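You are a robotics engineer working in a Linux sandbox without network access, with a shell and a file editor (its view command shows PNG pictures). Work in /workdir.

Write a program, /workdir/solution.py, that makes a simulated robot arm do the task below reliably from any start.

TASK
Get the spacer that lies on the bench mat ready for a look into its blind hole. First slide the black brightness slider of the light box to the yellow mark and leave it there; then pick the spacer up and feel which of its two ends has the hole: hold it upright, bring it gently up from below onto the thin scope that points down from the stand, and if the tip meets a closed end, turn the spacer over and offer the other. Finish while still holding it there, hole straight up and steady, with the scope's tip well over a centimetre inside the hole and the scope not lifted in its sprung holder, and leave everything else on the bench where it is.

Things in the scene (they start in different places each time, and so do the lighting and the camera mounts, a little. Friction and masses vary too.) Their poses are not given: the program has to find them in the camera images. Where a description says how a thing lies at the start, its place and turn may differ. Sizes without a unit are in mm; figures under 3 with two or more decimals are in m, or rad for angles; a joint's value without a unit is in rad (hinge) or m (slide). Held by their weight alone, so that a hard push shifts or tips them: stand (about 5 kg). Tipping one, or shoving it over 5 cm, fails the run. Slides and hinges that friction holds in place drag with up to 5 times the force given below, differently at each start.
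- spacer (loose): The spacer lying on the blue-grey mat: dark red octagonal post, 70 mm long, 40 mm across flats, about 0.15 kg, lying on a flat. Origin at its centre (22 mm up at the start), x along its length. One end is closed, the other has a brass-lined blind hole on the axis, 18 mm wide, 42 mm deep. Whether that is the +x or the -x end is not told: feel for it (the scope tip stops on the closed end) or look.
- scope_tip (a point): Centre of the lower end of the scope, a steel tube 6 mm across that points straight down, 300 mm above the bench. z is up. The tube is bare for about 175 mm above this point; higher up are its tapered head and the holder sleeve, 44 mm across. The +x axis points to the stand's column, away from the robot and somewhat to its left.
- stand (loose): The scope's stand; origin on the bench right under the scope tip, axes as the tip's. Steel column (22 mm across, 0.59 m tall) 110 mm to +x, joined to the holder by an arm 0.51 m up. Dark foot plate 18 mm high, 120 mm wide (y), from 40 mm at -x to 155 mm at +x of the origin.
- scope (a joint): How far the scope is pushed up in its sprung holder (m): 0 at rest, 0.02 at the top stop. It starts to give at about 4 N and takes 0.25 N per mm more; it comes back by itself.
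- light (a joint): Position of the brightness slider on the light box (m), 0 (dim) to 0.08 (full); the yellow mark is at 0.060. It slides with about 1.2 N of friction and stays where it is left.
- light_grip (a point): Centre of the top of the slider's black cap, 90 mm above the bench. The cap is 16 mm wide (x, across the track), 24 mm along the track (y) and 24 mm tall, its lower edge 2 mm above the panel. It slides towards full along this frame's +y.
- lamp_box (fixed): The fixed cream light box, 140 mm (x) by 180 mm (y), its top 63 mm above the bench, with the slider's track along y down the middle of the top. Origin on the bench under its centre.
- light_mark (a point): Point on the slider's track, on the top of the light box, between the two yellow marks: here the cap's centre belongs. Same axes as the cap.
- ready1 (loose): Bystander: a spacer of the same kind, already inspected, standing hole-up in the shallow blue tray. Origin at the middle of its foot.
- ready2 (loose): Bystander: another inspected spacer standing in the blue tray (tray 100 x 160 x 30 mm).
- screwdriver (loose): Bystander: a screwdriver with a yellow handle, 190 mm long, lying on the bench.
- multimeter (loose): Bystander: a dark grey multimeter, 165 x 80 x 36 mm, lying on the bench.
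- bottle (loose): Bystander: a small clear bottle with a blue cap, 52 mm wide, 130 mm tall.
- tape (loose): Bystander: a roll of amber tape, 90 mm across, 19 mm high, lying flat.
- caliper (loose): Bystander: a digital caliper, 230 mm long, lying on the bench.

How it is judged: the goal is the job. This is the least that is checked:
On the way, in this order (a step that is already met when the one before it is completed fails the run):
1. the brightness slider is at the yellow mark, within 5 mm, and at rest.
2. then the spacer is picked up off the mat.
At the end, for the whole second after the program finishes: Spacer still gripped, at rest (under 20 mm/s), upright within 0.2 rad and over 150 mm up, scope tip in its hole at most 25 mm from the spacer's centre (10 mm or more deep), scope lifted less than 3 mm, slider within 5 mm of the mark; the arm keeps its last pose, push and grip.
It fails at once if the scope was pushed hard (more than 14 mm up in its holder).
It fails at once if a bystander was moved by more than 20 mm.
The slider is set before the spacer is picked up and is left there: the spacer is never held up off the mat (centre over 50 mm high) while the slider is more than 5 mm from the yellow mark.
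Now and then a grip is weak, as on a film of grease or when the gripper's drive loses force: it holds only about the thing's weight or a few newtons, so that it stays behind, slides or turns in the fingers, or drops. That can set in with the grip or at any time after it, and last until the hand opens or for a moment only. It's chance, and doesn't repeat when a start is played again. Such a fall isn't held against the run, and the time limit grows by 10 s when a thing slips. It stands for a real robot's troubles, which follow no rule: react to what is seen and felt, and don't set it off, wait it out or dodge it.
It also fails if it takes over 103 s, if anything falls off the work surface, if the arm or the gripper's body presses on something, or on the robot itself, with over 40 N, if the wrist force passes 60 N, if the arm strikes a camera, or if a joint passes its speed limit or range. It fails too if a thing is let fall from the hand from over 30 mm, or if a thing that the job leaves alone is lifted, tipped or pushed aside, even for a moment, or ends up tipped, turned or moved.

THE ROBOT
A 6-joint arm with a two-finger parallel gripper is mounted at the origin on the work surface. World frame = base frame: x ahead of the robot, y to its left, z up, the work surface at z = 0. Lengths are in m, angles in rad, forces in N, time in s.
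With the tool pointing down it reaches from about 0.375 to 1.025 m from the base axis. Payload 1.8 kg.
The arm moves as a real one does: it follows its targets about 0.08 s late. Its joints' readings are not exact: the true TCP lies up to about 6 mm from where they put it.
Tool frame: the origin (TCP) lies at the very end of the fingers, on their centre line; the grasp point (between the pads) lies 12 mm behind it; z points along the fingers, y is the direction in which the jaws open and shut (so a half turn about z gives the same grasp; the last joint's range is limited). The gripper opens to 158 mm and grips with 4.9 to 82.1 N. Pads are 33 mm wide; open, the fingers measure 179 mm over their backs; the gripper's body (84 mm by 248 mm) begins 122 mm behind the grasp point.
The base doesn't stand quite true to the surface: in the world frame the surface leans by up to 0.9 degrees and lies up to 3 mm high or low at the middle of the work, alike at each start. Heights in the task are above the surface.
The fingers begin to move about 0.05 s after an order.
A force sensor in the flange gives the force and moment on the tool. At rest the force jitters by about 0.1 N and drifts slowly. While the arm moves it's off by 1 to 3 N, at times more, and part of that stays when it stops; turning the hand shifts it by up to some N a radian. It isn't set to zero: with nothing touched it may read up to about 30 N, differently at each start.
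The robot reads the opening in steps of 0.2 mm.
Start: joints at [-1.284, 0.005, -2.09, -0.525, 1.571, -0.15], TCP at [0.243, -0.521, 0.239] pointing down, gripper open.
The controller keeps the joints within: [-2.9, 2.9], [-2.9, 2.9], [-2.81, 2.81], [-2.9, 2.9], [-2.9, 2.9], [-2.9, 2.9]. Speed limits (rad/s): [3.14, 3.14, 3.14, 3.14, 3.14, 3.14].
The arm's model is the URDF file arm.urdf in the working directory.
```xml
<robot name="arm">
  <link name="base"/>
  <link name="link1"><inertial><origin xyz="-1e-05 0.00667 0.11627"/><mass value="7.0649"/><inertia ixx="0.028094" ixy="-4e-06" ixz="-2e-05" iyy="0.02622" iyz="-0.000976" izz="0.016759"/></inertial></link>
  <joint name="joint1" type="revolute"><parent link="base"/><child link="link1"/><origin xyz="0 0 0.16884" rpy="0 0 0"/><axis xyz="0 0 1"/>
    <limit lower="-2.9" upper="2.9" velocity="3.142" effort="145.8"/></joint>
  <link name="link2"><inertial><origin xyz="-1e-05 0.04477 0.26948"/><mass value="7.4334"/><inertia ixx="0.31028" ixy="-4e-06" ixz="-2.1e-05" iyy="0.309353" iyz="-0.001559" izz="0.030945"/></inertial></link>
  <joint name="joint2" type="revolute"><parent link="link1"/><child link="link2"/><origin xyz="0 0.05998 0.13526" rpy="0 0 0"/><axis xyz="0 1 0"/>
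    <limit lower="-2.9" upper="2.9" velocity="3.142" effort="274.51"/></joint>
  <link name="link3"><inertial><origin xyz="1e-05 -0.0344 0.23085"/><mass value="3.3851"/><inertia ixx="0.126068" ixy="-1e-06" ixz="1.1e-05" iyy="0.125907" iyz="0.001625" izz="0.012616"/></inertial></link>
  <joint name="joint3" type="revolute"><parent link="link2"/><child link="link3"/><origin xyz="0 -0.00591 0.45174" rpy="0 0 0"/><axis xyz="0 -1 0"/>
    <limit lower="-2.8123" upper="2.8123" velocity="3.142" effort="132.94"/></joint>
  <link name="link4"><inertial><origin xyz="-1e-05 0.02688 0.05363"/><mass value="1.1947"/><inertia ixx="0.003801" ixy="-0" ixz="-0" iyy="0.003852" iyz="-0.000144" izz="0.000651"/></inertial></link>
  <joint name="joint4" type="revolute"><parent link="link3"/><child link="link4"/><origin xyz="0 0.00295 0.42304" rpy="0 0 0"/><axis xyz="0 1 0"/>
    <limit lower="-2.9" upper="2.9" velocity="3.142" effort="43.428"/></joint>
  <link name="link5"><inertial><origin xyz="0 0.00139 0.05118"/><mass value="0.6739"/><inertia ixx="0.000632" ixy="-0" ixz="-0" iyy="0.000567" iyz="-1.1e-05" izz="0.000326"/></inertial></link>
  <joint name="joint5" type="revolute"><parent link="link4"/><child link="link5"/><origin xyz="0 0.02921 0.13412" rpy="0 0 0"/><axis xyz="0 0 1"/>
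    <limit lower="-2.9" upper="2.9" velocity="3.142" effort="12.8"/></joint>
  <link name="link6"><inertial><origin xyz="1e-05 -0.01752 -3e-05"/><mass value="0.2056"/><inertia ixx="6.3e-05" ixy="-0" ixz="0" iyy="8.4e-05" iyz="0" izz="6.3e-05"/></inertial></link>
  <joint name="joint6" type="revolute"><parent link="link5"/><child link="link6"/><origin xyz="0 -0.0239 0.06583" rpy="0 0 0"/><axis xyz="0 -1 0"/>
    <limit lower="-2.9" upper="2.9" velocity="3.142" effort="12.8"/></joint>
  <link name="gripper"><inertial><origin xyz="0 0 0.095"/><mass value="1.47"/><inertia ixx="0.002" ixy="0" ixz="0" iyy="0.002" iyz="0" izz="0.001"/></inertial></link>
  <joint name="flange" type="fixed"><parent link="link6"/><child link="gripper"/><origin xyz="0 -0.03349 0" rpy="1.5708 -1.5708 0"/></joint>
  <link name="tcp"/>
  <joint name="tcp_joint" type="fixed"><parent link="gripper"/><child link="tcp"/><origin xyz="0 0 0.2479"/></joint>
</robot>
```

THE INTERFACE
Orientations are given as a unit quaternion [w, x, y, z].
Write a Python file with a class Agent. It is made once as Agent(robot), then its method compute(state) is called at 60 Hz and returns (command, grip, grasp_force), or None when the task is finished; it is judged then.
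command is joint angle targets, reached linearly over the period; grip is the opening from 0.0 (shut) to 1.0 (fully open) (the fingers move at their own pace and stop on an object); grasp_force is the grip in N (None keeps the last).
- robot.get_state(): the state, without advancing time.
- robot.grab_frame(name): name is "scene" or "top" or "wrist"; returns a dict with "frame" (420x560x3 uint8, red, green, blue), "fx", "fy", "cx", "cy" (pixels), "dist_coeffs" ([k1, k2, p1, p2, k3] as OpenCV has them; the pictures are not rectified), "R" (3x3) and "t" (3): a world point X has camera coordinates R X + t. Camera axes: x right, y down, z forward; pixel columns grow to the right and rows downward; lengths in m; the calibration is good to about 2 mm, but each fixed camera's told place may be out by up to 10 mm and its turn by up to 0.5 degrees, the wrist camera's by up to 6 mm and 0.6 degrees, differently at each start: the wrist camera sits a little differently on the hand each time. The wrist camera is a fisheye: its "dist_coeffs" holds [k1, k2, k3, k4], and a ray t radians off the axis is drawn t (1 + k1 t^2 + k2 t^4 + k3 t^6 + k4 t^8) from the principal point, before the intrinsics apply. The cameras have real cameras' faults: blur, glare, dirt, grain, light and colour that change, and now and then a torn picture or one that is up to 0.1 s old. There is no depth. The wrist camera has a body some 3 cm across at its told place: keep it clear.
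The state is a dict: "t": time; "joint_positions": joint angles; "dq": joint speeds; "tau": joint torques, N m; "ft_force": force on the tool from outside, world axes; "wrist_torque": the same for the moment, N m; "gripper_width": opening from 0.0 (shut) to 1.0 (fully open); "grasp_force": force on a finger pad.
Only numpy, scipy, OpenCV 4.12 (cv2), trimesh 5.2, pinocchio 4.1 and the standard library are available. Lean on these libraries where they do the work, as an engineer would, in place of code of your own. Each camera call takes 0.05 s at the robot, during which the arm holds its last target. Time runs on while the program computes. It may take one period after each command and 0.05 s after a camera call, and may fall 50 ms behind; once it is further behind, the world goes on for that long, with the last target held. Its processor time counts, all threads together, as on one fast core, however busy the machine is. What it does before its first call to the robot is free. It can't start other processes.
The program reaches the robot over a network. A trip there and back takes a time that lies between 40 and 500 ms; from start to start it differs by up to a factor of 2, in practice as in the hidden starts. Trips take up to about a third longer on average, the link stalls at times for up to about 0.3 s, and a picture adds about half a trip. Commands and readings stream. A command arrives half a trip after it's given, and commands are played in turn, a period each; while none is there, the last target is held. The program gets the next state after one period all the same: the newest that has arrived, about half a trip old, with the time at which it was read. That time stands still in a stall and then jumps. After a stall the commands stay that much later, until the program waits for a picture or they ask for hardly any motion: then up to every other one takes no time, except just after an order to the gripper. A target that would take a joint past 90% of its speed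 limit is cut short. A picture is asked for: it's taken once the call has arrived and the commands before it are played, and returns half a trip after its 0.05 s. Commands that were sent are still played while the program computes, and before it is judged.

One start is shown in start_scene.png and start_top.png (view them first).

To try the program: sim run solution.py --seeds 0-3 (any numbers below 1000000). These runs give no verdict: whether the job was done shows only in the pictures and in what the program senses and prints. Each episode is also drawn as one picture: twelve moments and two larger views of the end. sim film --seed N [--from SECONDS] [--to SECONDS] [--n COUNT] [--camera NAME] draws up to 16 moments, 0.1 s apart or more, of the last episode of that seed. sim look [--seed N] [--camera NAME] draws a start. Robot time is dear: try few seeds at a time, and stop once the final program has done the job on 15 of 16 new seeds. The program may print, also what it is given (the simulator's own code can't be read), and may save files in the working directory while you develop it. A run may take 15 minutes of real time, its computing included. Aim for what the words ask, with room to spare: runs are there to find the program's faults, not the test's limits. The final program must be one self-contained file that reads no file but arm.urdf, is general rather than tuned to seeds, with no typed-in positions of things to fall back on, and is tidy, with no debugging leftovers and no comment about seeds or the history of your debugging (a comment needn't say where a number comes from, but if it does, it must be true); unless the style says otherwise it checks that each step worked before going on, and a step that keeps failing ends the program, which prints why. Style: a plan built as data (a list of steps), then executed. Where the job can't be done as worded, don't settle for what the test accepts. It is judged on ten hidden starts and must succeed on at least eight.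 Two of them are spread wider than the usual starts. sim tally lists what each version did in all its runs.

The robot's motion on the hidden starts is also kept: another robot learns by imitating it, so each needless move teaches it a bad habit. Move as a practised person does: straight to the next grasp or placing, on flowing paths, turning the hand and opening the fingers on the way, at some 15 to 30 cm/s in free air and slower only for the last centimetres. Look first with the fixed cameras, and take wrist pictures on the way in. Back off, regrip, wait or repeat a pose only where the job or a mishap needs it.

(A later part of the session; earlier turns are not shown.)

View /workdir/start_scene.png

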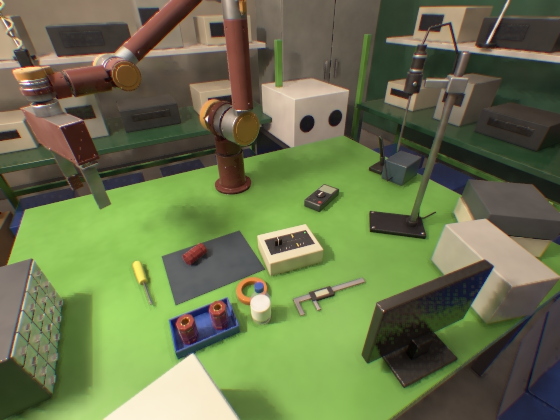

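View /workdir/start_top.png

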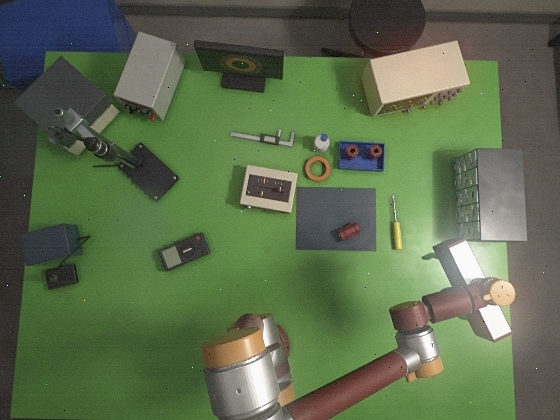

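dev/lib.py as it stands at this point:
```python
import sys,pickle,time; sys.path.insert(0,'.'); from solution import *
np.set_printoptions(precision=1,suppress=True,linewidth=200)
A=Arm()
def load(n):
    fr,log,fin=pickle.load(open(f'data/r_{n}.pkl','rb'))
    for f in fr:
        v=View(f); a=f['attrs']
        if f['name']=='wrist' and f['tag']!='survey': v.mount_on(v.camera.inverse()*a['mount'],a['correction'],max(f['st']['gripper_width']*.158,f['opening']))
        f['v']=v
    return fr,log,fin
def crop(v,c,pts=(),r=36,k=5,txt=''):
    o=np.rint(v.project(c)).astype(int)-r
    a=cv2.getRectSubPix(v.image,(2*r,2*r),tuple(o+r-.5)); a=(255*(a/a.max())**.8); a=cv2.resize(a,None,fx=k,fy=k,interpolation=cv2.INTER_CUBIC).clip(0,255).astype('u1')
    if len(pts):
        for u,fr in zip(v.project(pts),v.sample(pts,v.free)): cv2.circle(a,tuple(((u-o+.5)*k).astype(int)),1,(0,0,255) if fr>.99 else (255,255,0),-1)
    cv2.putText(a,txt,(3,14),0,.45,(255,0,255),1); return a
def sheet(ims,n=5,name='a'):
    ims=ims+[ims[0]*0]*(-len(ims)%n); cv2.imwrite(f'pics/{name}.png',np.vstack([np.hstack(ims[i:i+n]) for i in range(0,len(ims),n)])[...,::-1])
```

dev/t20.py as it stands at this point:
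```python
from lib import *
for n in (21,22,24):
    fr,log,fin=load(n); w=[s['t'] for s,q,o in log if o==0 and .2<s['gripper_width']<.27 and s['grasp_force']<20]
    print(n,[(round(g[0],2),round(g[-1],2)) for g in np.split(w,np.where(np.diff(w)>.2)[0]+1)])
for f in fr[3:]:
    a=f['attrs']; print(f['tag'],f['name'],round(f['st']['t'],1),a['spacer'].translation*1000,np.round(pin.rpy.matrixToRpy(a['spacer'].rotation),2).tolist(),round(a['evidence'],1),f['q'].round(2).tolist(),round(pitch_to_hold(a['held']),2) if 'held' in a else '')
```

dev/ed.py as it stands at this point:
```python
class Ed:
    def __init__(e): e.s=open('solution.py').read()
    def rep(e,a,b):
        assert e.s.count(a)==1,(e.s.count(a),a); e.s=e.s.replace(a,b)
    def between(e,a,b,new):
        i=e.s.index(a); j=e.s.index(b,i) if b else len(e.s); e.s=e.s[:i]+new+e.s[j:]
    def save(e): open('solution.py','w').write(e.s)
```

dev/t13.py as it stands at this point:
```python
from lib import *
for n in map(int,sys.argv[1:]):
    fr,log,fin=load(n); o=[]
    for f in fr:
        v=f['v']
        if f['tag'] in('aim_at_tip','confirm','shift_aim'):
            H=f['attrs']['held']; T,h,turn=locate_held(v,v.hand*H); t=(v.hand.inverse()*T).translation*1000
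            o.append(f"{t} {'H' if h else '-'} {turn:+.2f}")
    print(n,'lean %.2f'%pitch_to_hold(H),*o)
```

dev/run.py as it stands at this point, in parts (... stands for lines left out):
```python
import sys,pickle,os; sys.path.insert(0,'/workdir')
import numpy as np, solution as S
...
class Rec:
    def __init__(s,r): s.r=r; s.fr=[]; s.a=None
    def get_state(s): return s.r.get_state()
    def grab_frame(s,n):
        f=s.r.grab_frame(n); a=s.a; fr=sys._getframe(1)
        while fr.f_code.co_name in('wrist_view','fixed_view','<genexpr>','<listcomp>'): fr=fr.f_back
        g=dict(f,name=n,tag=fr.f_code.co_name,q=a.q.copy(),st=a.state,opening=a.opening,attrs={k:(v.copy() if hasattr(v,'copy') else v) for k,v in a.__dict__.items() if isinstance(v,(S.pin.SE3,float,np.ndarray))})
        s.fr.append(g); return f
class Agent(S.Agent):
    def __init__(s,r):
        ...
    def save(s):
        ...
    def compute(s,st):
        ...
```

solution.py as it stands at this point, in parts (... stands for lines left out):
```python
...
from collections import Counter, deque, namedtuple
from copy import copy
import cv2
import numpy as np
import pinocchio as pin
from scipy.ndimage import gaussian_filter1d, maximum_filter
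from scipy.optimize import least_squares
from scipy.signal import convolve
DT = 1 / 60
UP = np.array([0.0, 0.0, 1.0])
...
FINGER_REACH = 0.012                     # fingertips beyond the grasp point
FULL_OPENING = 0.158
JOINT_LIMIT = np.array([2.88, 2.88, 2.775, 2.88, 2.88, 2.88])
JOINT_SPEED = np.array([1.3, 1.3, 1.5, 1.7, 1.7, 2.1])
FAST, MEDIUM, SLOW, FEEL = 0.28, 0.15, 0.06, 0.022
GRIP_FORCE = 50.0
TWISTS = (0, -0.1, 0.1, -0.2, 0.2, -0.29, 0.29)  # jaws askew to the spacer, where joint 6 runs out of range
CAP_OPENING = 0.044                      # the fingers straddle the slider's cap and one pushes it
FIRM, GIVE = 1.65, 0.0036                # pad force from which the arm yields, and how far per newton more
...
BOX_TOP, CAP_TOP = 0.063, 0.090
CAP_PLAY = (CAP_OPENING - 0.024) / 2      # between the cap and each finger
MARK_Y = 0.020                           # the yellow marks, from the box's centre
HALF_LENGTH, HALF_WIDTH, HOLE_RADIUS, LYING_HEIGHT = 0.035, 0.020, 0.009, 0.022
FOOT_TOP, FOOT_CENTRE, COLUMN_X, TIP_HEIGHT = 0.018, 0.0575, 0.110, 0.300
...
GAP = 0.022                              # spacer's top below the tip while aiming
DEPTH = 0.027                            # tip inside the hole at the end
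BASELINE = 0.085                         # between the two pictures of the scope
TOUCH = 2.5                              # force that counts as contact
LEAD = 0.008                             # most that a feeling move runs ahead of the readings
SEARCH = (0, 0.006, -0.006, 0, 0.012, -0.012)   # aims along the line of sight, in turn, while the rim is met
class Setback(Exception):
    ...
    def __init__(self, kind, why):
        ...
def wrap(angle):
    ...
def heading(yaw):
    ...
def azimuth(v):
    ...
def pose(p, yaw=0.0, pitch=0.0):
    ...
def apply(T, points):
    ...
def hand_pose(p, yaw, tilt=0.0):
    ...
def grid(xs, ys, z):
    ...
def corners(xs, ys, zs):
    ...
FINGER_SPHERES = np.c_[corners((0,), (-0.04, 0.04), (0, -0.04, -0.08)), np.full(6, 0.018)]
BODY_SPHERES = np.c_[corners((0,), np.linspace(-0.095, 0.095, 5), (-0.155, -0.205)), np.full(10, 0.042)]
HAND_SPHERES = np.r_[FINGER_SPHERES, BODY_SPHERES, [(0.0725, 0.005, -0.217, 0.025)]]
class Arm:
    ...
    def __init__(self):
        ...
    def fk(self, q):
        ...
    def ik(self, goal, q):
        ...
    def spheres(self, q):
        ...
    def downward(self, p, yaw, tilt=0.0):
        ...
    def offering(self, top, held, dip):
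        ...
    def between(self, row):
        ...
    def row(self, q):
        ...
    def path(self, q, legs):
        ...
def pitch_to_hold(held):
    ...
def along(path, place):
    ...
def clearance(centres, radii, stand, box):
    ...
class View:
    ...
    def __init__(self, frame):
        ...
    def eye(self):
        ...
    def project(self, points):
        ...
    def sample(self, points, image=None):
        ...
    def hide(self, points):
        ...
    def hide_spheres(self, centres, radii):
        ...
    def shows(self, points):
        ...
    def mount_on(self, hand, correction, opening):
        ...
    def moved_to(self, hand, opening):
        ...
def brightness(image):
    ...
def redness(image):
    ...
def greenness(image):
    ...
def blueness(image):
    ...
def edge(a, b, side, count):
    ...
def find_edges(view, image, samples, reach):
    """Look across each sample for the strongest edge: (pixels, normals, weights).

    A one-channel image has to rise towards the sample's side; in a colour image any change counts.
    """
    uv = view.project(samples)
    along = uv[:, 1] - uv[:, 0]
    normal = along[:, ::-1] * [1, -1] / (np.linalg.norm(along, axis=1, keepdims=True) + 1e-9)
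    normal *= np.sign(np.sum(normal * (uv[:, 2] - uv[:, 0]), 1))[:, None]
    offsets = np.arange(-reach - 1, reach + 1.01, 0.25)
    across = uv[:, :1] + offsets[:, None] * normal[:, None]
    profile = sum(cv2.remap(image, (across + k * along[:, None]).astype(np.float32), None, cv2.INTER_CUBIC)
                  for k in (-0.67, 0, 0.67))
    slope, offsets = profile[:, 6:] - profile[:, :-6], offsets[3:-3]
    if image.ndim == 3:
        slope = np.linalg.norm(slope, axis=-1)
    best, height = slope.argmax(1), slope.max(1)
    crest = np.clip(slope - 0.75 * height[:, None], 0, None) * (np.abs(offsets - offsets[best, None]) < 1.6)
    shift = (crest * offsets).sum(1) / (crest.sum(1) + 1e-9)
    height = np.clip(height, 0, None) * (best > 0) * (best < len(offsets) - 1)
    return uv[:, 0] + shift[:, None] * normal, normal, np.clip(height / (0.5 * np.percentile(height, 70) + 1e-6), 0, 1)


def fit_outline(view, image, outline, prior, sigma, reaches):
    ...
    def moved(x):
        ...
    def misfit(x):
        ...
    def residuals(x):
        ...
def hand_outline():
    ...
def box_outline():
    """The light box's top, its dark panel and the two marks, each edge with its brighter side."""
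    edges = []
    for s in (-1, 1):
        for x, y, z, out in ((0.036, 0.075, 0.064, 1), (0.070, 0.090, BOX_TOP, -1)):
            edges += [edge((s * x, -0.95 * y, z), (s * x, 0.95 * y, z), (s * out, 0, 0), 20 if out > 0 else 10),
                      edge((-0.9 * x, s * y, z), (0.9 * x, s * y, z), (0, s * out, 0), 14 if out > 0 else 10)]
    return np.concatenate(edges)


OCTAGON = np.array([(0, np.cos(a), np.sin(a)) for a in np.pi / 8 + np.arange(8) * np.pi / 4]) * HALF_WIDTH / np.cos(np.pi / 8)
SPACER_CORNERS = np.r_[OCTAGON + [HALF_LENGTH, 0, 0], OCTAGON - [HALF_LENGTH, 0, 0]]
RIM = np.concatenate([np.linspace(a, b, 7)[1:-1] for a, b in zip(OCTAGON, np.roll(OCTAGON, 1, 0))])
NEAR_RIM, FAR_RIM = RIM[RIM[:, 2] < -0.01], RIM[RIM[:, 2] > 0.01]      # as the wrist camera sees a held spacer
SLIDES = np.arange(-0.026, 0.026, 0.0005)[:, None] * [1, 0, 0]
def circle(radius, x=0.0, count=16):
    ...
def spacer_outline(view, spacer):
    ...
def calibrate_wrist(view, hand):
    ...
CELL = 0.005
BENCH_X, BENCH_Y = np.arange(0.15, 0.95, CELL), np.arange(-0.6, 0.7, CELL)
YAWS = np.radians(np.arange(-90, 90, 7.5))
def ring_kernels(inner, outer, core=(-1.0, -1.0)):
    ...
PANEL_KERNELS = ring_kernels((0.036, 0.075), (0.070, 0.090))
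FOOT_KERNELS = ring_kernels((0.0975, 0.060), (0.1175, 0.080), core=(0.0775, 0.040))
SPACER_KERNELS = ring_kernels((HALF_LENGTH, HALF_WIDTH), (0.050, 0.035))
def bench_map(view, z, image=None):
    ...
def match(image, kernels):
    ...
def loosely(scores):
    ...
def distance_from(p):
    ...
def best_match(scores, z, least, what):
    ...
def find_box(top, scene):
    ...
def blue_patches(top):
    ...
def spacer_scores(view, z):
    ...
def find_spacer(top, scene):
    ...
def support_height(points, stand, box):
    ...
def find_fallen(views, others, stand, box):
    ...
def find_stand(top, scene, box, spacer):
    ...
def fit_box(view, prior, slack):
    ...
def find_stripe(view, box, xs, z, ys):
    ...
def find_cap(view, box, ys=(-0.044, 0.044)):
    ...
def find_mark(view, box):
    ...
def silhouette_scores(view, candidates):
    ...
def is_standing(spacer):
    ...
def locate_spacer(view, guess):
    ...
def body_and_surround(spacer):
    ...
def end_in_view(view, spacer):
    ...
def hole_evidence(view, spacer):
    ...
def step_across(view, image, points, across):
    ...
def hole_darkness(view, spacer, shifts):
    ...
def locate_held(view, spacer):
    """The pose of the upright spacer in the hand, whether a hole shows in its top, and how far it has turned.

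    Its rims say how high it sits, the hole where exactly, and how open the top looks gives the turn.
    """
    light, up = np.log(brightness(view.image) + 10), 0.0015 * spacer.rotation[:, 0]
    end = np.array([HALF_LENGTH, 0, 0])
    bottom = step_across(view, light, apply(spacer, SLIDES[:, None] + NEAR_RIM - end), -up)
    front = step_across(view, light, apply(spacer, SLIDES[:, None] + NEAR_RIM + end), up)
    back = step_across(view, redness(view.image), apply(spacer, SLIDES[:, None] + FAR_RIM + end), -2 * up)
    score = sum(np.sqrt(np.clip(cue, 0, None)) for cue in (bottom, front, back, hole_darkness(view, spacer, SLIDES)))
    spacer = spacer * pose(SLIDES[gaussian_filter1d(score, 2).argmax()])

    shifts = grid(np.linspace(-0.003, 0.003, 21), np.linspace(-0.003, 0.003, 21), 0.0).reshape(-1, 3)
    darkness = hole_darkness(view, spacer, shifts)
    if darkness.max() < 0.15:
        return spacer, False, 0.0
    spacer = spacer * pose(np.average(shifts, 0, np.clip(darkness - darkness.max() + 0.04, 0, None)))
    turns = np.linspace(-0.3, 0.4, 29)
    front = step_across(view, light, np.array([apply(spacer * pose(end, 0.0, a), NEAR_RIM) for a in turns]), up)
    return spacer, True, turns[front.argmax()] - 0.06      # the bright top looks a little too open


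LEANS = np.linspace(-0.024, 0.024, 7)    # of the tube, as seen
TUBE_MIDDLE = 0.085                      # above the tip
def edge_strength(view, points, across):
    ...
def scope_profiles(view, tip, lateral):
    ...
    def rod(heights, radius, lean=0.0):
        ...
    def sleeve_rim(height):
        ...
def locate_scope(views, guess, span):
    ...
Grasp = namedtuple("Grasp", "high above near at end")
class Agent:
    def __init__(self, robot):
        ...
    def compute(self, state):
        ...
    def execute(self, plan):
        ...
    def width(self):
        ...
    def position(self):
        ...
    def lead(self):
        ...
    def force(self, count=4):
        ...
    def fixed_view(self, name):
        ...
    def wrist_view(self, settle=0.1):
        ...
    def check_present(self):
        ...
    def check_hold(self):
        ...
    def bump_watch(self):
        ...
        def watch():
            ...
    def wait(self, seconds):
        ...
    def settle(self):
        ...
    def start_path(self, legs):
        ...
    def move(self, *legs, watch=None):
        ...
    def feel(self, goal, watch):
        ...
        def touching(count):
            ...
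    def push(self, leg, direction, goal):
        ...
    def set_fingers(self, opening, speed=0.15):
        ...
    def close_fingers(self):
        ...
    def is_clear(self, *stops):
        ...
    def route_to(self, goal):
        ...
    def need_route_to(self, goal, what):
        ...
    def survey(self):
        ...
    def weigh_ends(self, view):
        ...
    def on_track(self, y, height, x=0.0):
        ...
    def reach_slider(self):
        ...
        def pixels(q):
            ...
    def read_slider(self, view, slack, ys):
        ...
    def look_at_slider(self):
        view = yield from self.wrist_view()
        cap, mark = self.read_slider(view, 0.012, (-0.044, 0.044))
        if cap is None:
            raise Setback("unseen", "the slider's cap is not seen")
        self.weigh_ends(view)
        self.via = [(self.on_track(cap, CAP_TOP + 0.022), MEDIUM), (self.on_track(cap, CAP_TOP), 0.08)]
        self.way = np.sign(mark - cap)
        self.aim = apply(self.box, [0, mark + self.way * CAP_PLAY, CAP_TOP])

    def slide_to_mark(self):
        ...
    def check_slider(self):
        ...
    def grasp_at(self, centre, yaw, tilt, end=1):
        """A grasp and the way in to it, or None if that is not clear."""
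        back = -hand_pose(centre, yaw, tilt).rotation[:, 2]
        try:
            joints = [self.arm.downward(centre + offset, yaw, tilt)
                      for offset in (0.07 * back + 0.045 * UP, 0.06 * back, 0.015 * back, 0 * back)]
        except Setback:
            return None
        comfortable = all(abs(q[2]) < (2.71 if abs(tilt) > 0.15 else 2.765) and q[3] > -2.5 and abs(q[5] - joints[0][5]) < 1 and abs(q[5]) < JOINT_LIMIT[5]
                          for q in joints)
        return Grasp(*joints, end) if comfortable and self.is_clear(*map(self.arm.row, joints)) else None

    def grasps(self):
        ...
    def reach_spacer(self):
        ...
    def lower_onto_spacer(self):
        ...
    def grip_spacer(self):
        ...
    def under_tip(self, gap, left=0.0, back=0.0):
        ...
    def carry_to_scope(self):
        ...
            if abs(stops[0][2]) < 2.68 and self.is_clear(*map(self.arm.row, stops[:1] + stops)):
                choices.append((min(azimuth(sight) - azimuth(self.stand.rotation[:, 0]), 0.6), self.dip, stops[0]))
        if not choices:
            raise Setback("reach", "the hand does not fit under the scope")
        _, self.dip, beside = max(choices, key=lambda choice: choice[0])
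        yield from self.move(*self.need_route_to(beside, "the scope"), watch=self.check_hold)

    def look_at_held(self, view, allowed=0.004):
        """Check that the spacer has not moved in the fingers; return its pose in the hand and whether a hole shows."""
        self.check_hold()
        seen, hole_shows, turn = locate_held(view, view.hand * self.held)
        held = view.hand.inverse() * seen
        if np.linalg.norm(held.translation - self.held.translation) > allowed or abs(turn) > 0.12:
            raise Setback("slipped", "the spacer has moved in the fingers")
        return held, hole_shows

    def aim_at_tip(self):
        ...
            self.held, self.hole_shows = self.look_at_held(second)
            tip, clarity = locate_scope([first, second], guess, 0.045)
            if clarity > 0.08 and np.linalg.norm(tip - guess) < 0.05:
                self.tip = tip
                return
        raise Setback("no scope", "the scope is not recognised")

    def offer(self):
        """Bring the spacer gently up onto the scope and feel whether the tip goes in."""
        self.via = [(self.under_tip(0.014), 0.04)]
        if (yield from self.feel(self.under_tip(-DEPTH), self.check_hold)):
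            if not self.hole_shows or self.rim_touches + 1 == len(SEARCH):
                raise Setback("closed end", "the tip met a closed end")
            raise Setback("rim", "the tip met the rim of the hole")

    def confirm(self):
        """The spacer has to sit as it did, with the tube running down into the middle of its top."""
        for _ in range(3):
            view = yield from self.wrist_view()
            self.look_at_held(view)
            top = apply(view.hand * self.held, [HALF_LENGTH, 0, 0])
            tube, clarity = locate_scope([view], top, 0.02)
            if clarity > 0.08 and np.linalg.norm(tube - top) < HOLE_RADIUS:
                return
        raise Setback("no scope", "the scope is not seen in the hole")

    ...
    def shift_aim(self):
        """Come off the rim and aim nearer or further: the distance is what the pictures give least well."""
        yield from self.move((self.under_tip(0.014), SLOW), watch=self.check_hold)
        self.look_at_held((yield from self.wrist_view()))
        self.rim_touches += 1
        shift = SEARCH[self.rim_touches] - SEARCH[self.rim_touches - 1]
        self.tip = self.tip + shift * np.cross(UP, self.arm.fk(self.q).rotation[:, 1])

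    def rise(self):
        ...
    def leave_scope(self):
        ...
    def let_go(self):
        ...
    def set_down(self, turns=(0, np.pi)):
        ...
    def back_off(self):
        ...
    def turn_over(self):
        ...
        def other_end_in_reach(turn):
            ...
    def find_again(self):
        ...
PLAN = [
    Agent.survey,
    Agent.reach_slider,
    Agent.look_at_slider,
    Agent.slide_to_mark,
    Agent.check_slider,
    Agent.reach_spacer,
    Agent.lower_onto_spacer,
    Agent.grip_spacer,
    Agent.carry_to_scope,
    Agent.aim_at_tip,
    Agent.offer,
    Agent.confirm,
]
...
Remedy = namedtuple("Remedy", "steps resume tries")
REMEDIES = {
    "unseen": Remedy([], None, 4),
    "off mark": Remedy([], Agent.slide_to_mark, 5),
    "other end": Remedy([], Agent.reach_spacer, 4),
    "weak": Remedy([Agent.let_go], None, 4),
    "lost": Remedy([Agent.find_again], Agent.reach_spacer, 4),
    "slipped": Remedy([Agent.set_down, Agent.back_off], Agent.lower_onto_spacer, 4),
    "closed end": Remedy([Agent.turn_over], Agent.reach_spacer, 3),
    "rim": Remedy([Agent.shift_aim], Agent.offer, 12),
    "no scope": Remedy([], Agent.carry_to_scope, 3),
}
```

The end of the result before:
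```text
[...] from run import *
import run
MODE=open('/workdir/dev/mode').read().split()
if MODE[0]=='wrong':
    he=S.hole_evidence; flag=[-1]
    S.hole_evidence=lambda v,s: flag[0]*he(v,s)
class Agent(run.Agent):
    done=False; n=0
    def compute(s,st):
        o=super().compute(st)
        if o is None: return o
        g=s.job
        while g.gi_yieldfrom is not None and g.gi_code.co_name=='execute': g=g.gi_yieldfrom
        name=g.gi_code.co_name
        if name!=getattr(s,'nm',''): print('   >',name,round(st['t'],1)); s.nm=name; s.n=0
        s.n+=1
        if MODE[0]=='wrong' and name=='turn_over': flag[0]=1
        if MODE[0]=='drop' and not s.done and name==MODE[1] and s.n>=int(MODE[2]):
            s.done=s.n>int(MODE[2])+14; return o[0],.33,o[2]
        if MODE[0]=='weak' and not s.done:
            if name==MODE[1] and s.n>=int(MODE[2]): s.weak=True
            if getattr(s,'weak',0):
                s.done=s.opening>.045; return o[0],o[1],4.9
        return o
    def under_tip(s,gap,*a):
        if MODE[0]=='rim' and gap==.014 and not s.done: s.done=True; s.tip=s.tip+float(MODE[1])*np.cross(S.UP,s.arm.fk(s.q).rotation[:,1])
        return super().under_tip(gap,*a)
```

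```bash
cd /workdir && for s in 12 13 14 15; do sim film --seed $s --n 2 --camera top; done; sim film --help
```

```text
picture: /workdir/pics/part_1_12.png
picture: /workdir/pics/part_2_13.png
picture: /workdir/pics/part_3_14.png
picture: /workdir/pics/part_4_15.png
usage: sim film [-h] [--seed SEED] [--from START] [--to STOP] [--n N]
                [--camera CAMERA]

options:
  -h, --help       show this help message and exit
  --seed SEED
  --from START
  --to STOP
  --n N
  --camera CAMERA
```

```bash
cd /workdir && python -c "
import cv2,numpy as np
ims=[cv2.imread(f'pics/part_{i+1}_{12+i}.png') for i in range(4)]
print([i.shape for i in ims])
cv2.imwrite('pics/a.png',np.vstack(ims))"
```

View /workdir/pics/a.png

```text
[(450, 1200, 3), (450, 1200, 3), (450, 1200, 3), (450, 1200, 3)]
```

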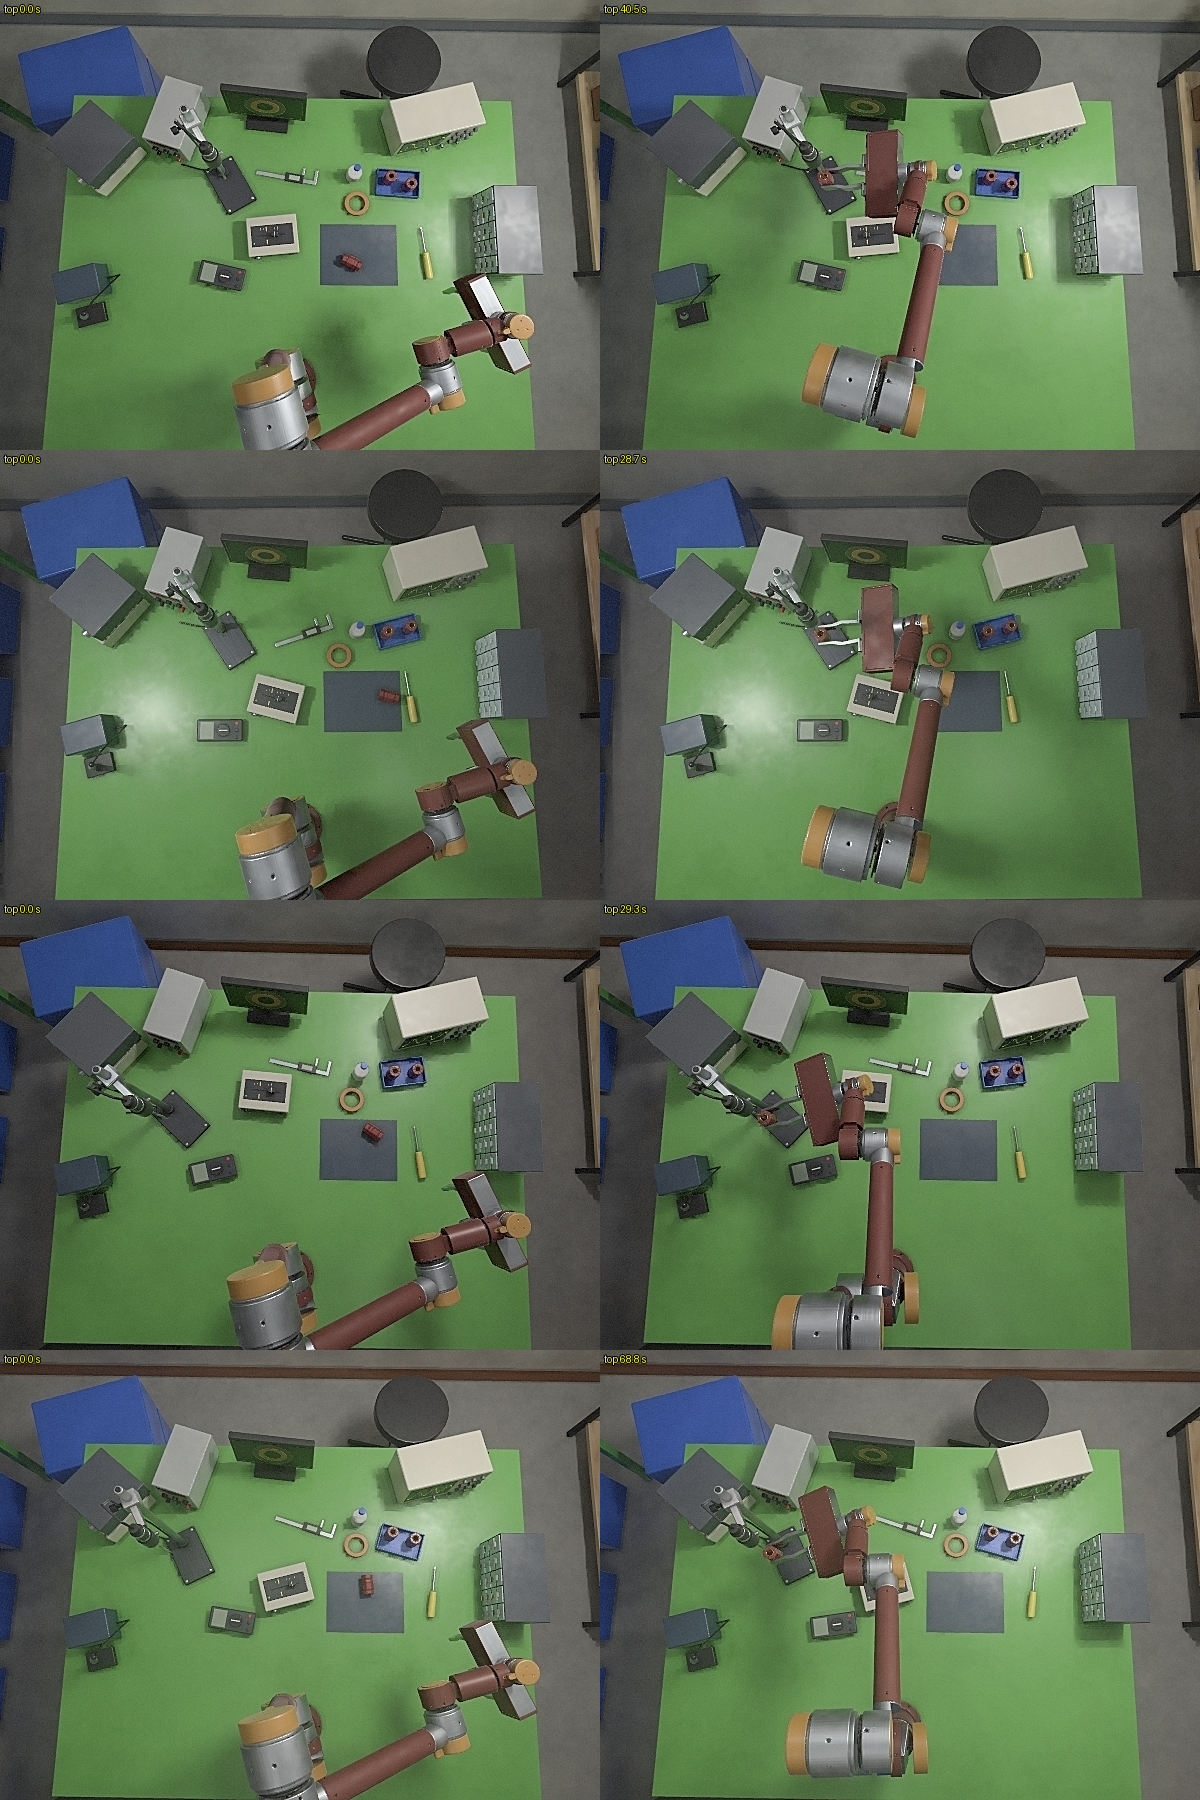

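```bash
cd /workdir && for s in 12 13 14 15; do sim film --seed $s --n 2 --camera scene; done; python -c "
import cv2,numpy as np
ims=[cv2.imread(f'pics/part_{i+5}_{12+i}.png') for i in range(4)]
o=[np.hstack([i,np.clip(cv2.absdiff(i[:,:600],i[:,600:]).astype(int)*2,0,255).astype('u1')]) for i in ims]
cv2.imwrite('pics/a.png',np.vstack(o))"
```

View /workdir/pics/a.png

```text
picture: /workdir/pics/part_5_12.png
picture: /workdir/pics/part_6_13.png
picture: /workdir/pics/part_7_14.png
picture: /workdir/pics/part_8_15.png
```

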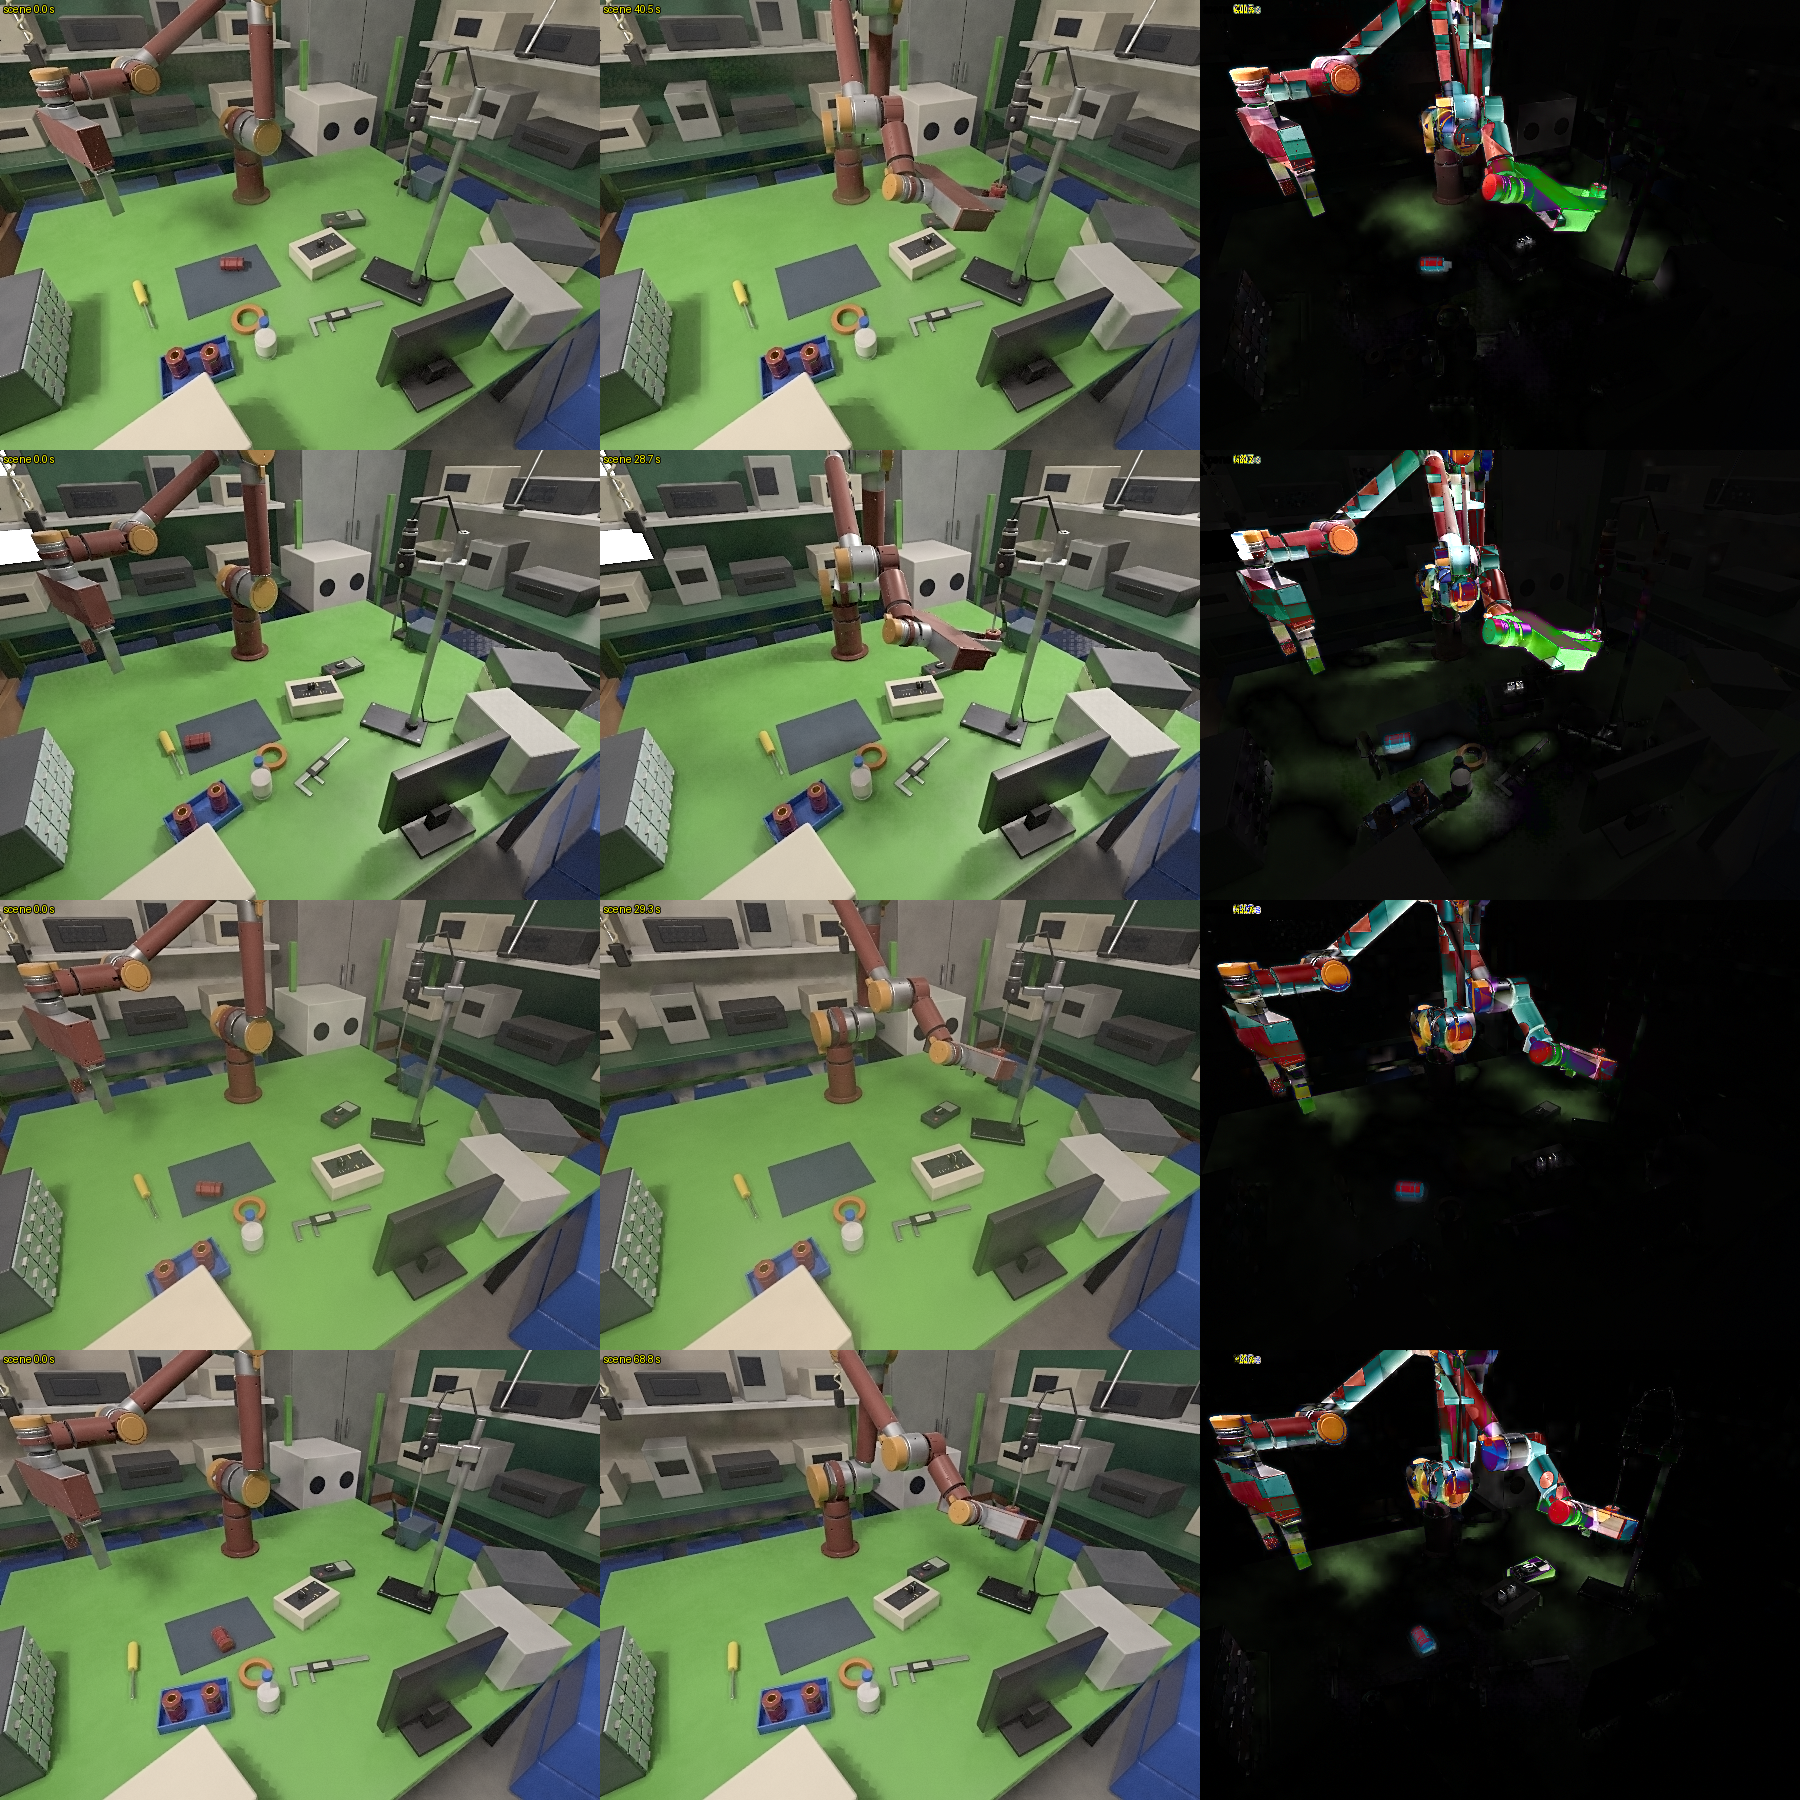

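```bash
cd /workdir && python - <<'E'
import sys; sys.path.insert(0,'dev')
from lib import *
fr,log,fin=load(18)
for f in fr: print(f['name'],f['tag'],round(f['st']['t'],1), f['attrs'].get('spacer').translation*1000 if 'spacer' in f['attrs'] else '')
E
sim film --seed 15 --n 16 --from 16 --to 62 --camera top
```

```text
top survey 0.0 
scene survey 0.0 
wrist survey 0.0 
wrist reach_slider 2.3 [ 500. -245.   22.]
wrist look_at_slider 4.9 [ 500. -245.   22.]
wrist check_slider 7.4 [ 500. -245.   22.]
wrist lower_onto_spacer 10.3 [ 500. -245.   22.]
wrist lower_onto_spacer 13.4 [ 510.8 -250.    22. ]
wrist aim_at_tip 18.8 [ 503.4 -251.8   22. ]
wrist aim_at_tip 20.2 [ 503.4 -251.8   22. ]
wrist find_again 23.1 [ 503.4 -251.8   22. ]
top find_again 23.1 [ 503.4 -251.8   22. ]
scene find_again 23.1 [ 503.4 -251.8   22. ]
wrist lower_onto_spacer 26.7 [688. 247.  22.]
wrist aim_at_tip 31.4 [690.7 250.5  22. ]
wrist aim_at_tip 32.8 [690.7 250.5  22. ]
wrist find_again 35.7 [690.7 250.5  22. ]
top find_again 35.7 [690.7 250.5  22. ]
scene find_again 35.7 [690.7 250.5  22. ]
wrist lower_onto_spacer 39.6 [437. 315.  22.]
wrist aim_at_tip 44.3 [443.1 311.7  22. ]
wrist aim_at_tip 45.7 [443.1 311.7  22. ]
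wrist lower_onto_spacer 56.8 [ 500. -245.   22.]
wrist aim_at_tip 62.4 [ 491.8 -249.8   22. ]
wrist aim_at_tip 63.8 [ 491.8 -249.8   22. ]
wrist confirm 67.0 [ 491.8 -249.8   22. ]
picture: /workdir/pics/part_9_15.png
```

```bash
cd /workdir && sim film --seed 15 --n 12 --from 33 --to 44 --camera scene
```

View /workdir/pics/part_10_15.png

```text
picture: /workdir/pics/part_10_15.png
```

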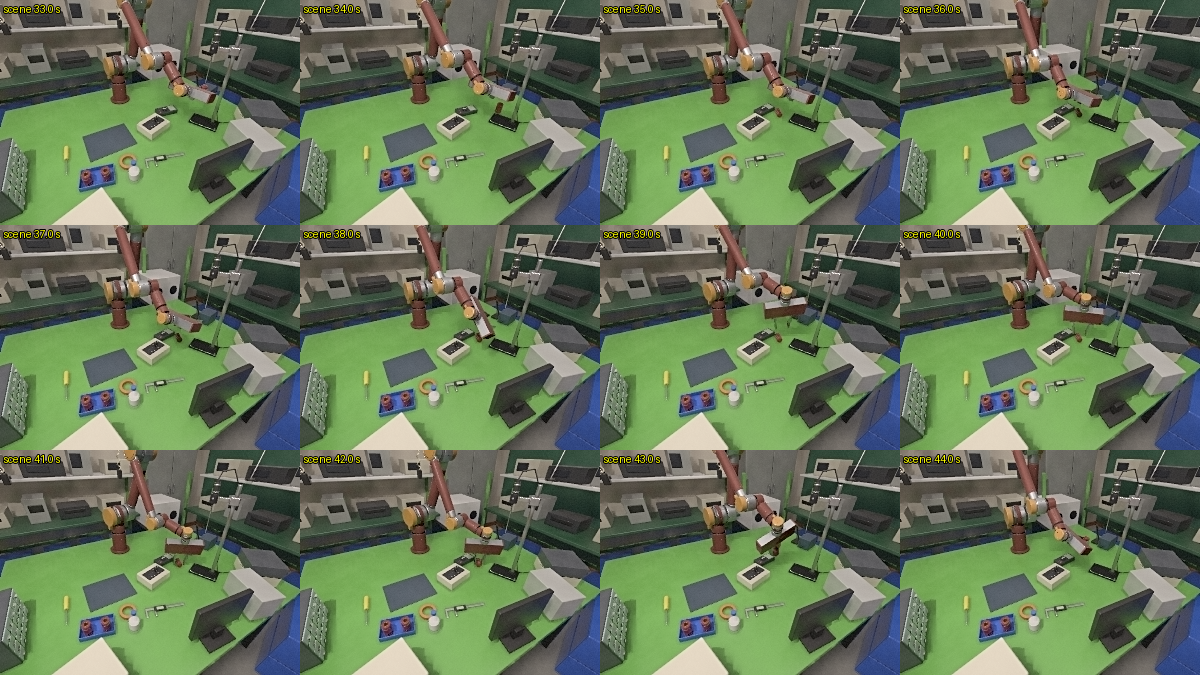

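```bash
cd /workdir && cat > dev/t20.py <<'E'
from lib import *
ims=[]
for n in (28,30,25):
    fr,log,fin=load(n)
    for f in fr:
        v=f['v']
        if f['tag'] in('aim_at_tip','confirm'):
            H=f['attrs']['held']; T,h,turn=locate_held(v,v.hand*H)
            ims.append(crop(v,apply(v.hand,[.012,0,0]),apply(T,np.r_[circle(.009,.035),NEAR_RIM+[.035,0,0]]),r=30,k=6,txt=f'{n} {turn:+.2f}'))
sheet(ims,3)
E
python dev/t20.py
```

View /workdir/pics/a.png

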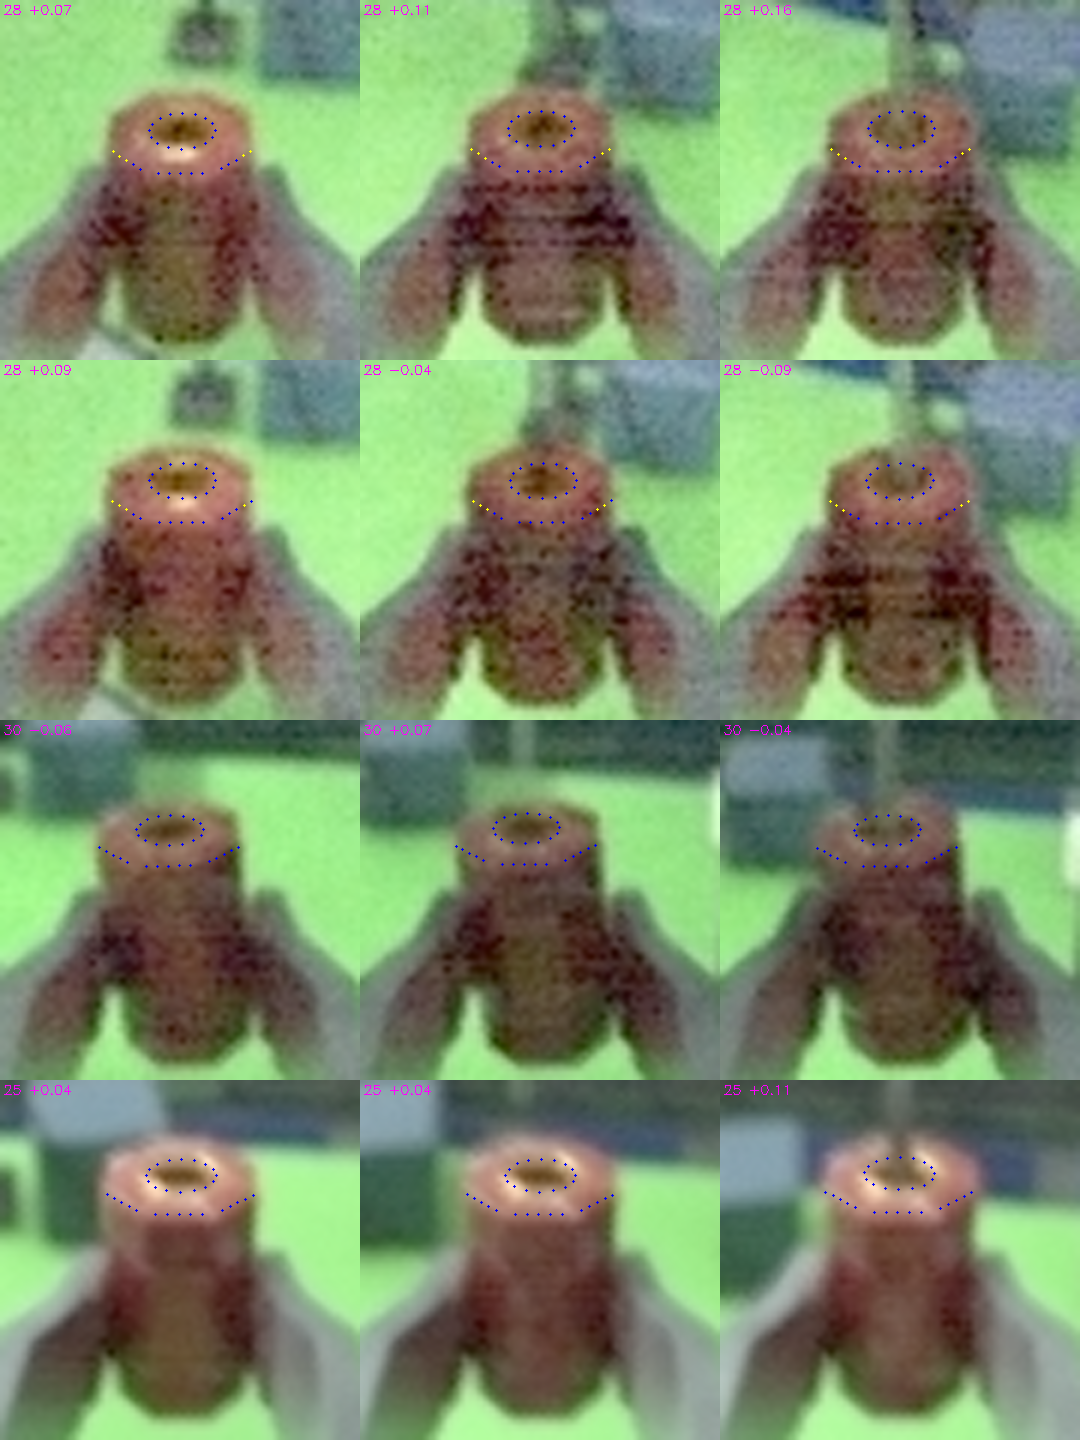

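```bash
cd /workdir && python - <<'E'
import sys; sys.path.insert(0,'dev')
from ed import Ed
e=Ed()
e.rep("""    turns = np.linspace(-0.3, 0.4, 29)
    front = step_across(view, light, np.array([apply(spacer * pose(end, 0.0, a), NEAR_RIM) for a in turns]), up)
    return spacer, True, turns[front.argmax()] - 0.06      # the bright top looks a little too open
""","""    turns = np.linspace(-0.3, 0.4, 29)
    rims = np.array([apply(spacer * pose(end, 0.0, a), NEAR_RIM) for a in turns])
    front = step_across(view, cv2.GaussianBlur(brightness(view.image), (0, 0), 0.7), rims, up)
    return spacer, True, turns[front.argmax()] - 0.0      # the bright top looks a little too open
""")
e.save()
E
python dev/t13.py $(seq 14 32) | sed 's/\[[^]]*\]//g'
```

```text
14 lean 0.35  H +0.00  H +0.00  H +0.05
15 lean 0.35  - +0.00  - +0.00  H +0.05  H +0.07  H +0.12
16 lean 0.35  H +0.00  H +0.02  H +0.02  H +0.05  H +0.05
17 lean 0.35  H +0.02  H +0.05  H +0.10
18 lean 0.35  H +0.05  H +0.05  - +0.00  - +0.00  - +0.00  - +0.00  H +0.07  H +0.07  H +0.15
19 lean 0.35  H +0.05  H +0.05  H +0.10
20 lean 0.35  H +0.02  H +0.05  H +0.07
21 lean 0.13  H +0.05  H +0.07  H +0.10
22 lean 0.35  H +0.05  H +0.12  H +0.12
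23 lean 0.35  H +0.05  H +0.05  H +0.02
24 lean 0.35  H +0.05  H +0.02  H +0.05  H +0.02  H +0.07
25 lean 0.35  H +0.07  H +0.07  H +0.17
26 lean 0.35  H +0.05  H +0.05  H +0.05
27 lean 0.35  H +0.02  H +0.02  H +0.07
28 lean 0.35  H +0.12  H +0.17  H +0.17  H +0.07  H -0.03  H -0.05
29 lean 0.35  H +0.00  H +0.00  H +0.05
30 lean 0.28  H +0.00  H +0.05  H +0.02
31 lean 0.35  H +0.02  H +0.05  H +0.00
32 lean 0.35  H +0.05  H +0.07  H +0.10
```

```bash
cd /workdir && python - <<'E'
import sys; sys.path.insert(0,'dev')
from ed import Ed
e=Ed()
e.rep("turns[front.argmax()] - 0.0      #","turns[front.argmax()] - 0.06      #")
e.between("    def look_at_held(","    def offer(",'''    def look_at_held(self, settle=0.1, allowed=0.004):
        """Check that the spacer has not moved in the fingers: (the view, its pose in the hand, whether a hole shows)."""
        for _ in range(2):
            view = yield from self.wrist_view(settle)
            self.check_hold()
            seen, hole_shows, turn = locate_held(view, view.hand * self.held)
            held = view.hand.inverse() * seen
            if np.linalg.norm(held.translation - self.held.translation) < allowed and abs(turn) < 0.14:
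                return view, held, hole_shows
        raise Setback("slipped", "the spacer has moved in the fingers")

    def aim_at_tip(self):
        """Place the tip from two pictures, one beside it and one under it."""
        first, self.held, _ = yield from self.look_at_held(0.25, 0.015)
        guess = self.tip
        self.tip, _ = locate_scope([first], guess, 0.045)
        yield from self.move((self.under_tip(GAP), 0.2), watch=self.check_hold)
        for _ in range(3):
            second, self.held, self.hole_shows = yield from self.look_at_held(0.15)
            tip, clarity = locate_scope([first, second], guess, 0.045)
            if clarity > 0.08 and np.linalg.norm(tip - guess) < 0.05:
                self.tip = tip
                return
        raise Setback("no scope", "the scope is not recognised")

''')
e.rep("""            view = yield from self.wrist_view()
            self.look_at_held(view)
""","""            view, _, _ = yield from self.look_at_held()
""")
e.rep("        self.look_at_held((yield from self.wrist_view()))\n","        yield from self.look_at_held()\n")
e.rep('''    along = uv[:, 1] - uv[:, 0]
    normal = along[:, ::-1] * [1, -1] / (np.linalg.norm(along, axis=1, keepdims=True) + 1e-9)''','''    tangent = uv[:, 1] - uv[:, 0]
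    normal = tangent[:, ::-1] * [1, -1] / (np.linalg.norm(tangent, axis=1, keepdims=True) + 1e-9)''')
e.rep("(across + k * along[:, None])","(across + k * tangent[:, None])")
e.rep('''"""The light box's top, its dark panel and the two marks, each edge with its brighter side."""''','''"""The light box's top and its dark panel, each edge with its brighter side."""''')
e.rep('''        comfortable = all(abs(q[2]) < (2.71 if abs(tilt) > 0.15 else 2.765) and q[3] > -2.5 and abs(q[5] - joints[0][5]) < 1 and abs(q[5]) < JOINT_LIMIT[5]
                          for q in joints)''','''        elbow = 2.71 if abs(tilt) > 0.15 else 2.765
        comfortable = all(abs(q[2]) < elbow and q[3] > -2.5 and abs(q[5] - joints[0][5]) < 1 and abs(q[5]) < JOINT_LIMIT[5]
                          for q in joints)''')
e.save()
s=open('dev/run.py').read().replace("('wrist_view','fixed_view',","('wrist_view','fixed_view','look_at_held',"); open('dev/run.py','w').write(s)
E
python - <<'E'
import ast,re
s=open('/workdir/solution.py').read(); t=ast.parse(s)
names=set()
for n in ast.walk(t):
    if isinstance(n,(ast.FunctionDef,ast.ClassDef)): names.add(n.name)
    if isinstance(n,ast.Name) and isinstance(n.ctx,ast.Store): names.add(n.id)
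    if isinstance(n,ast.alias): names.add(n.asname or n.name)
    if isinstance(n,ast.Attribute) and isinstance(n.ctx,ast.Store): names.add(n.attr)
print([n for n in names if len(re.findall(r'\b'+n+r'\b',s))<2])
print([(i+1,len(l)) for i,l in enumerate(s.split('\n')) if len(l)>125])
E
```

```text
['compute']
[(132, 126), (253, 127), (364, 126), (586, 129), (606, 128), (677, 131), (909, 133)]
```

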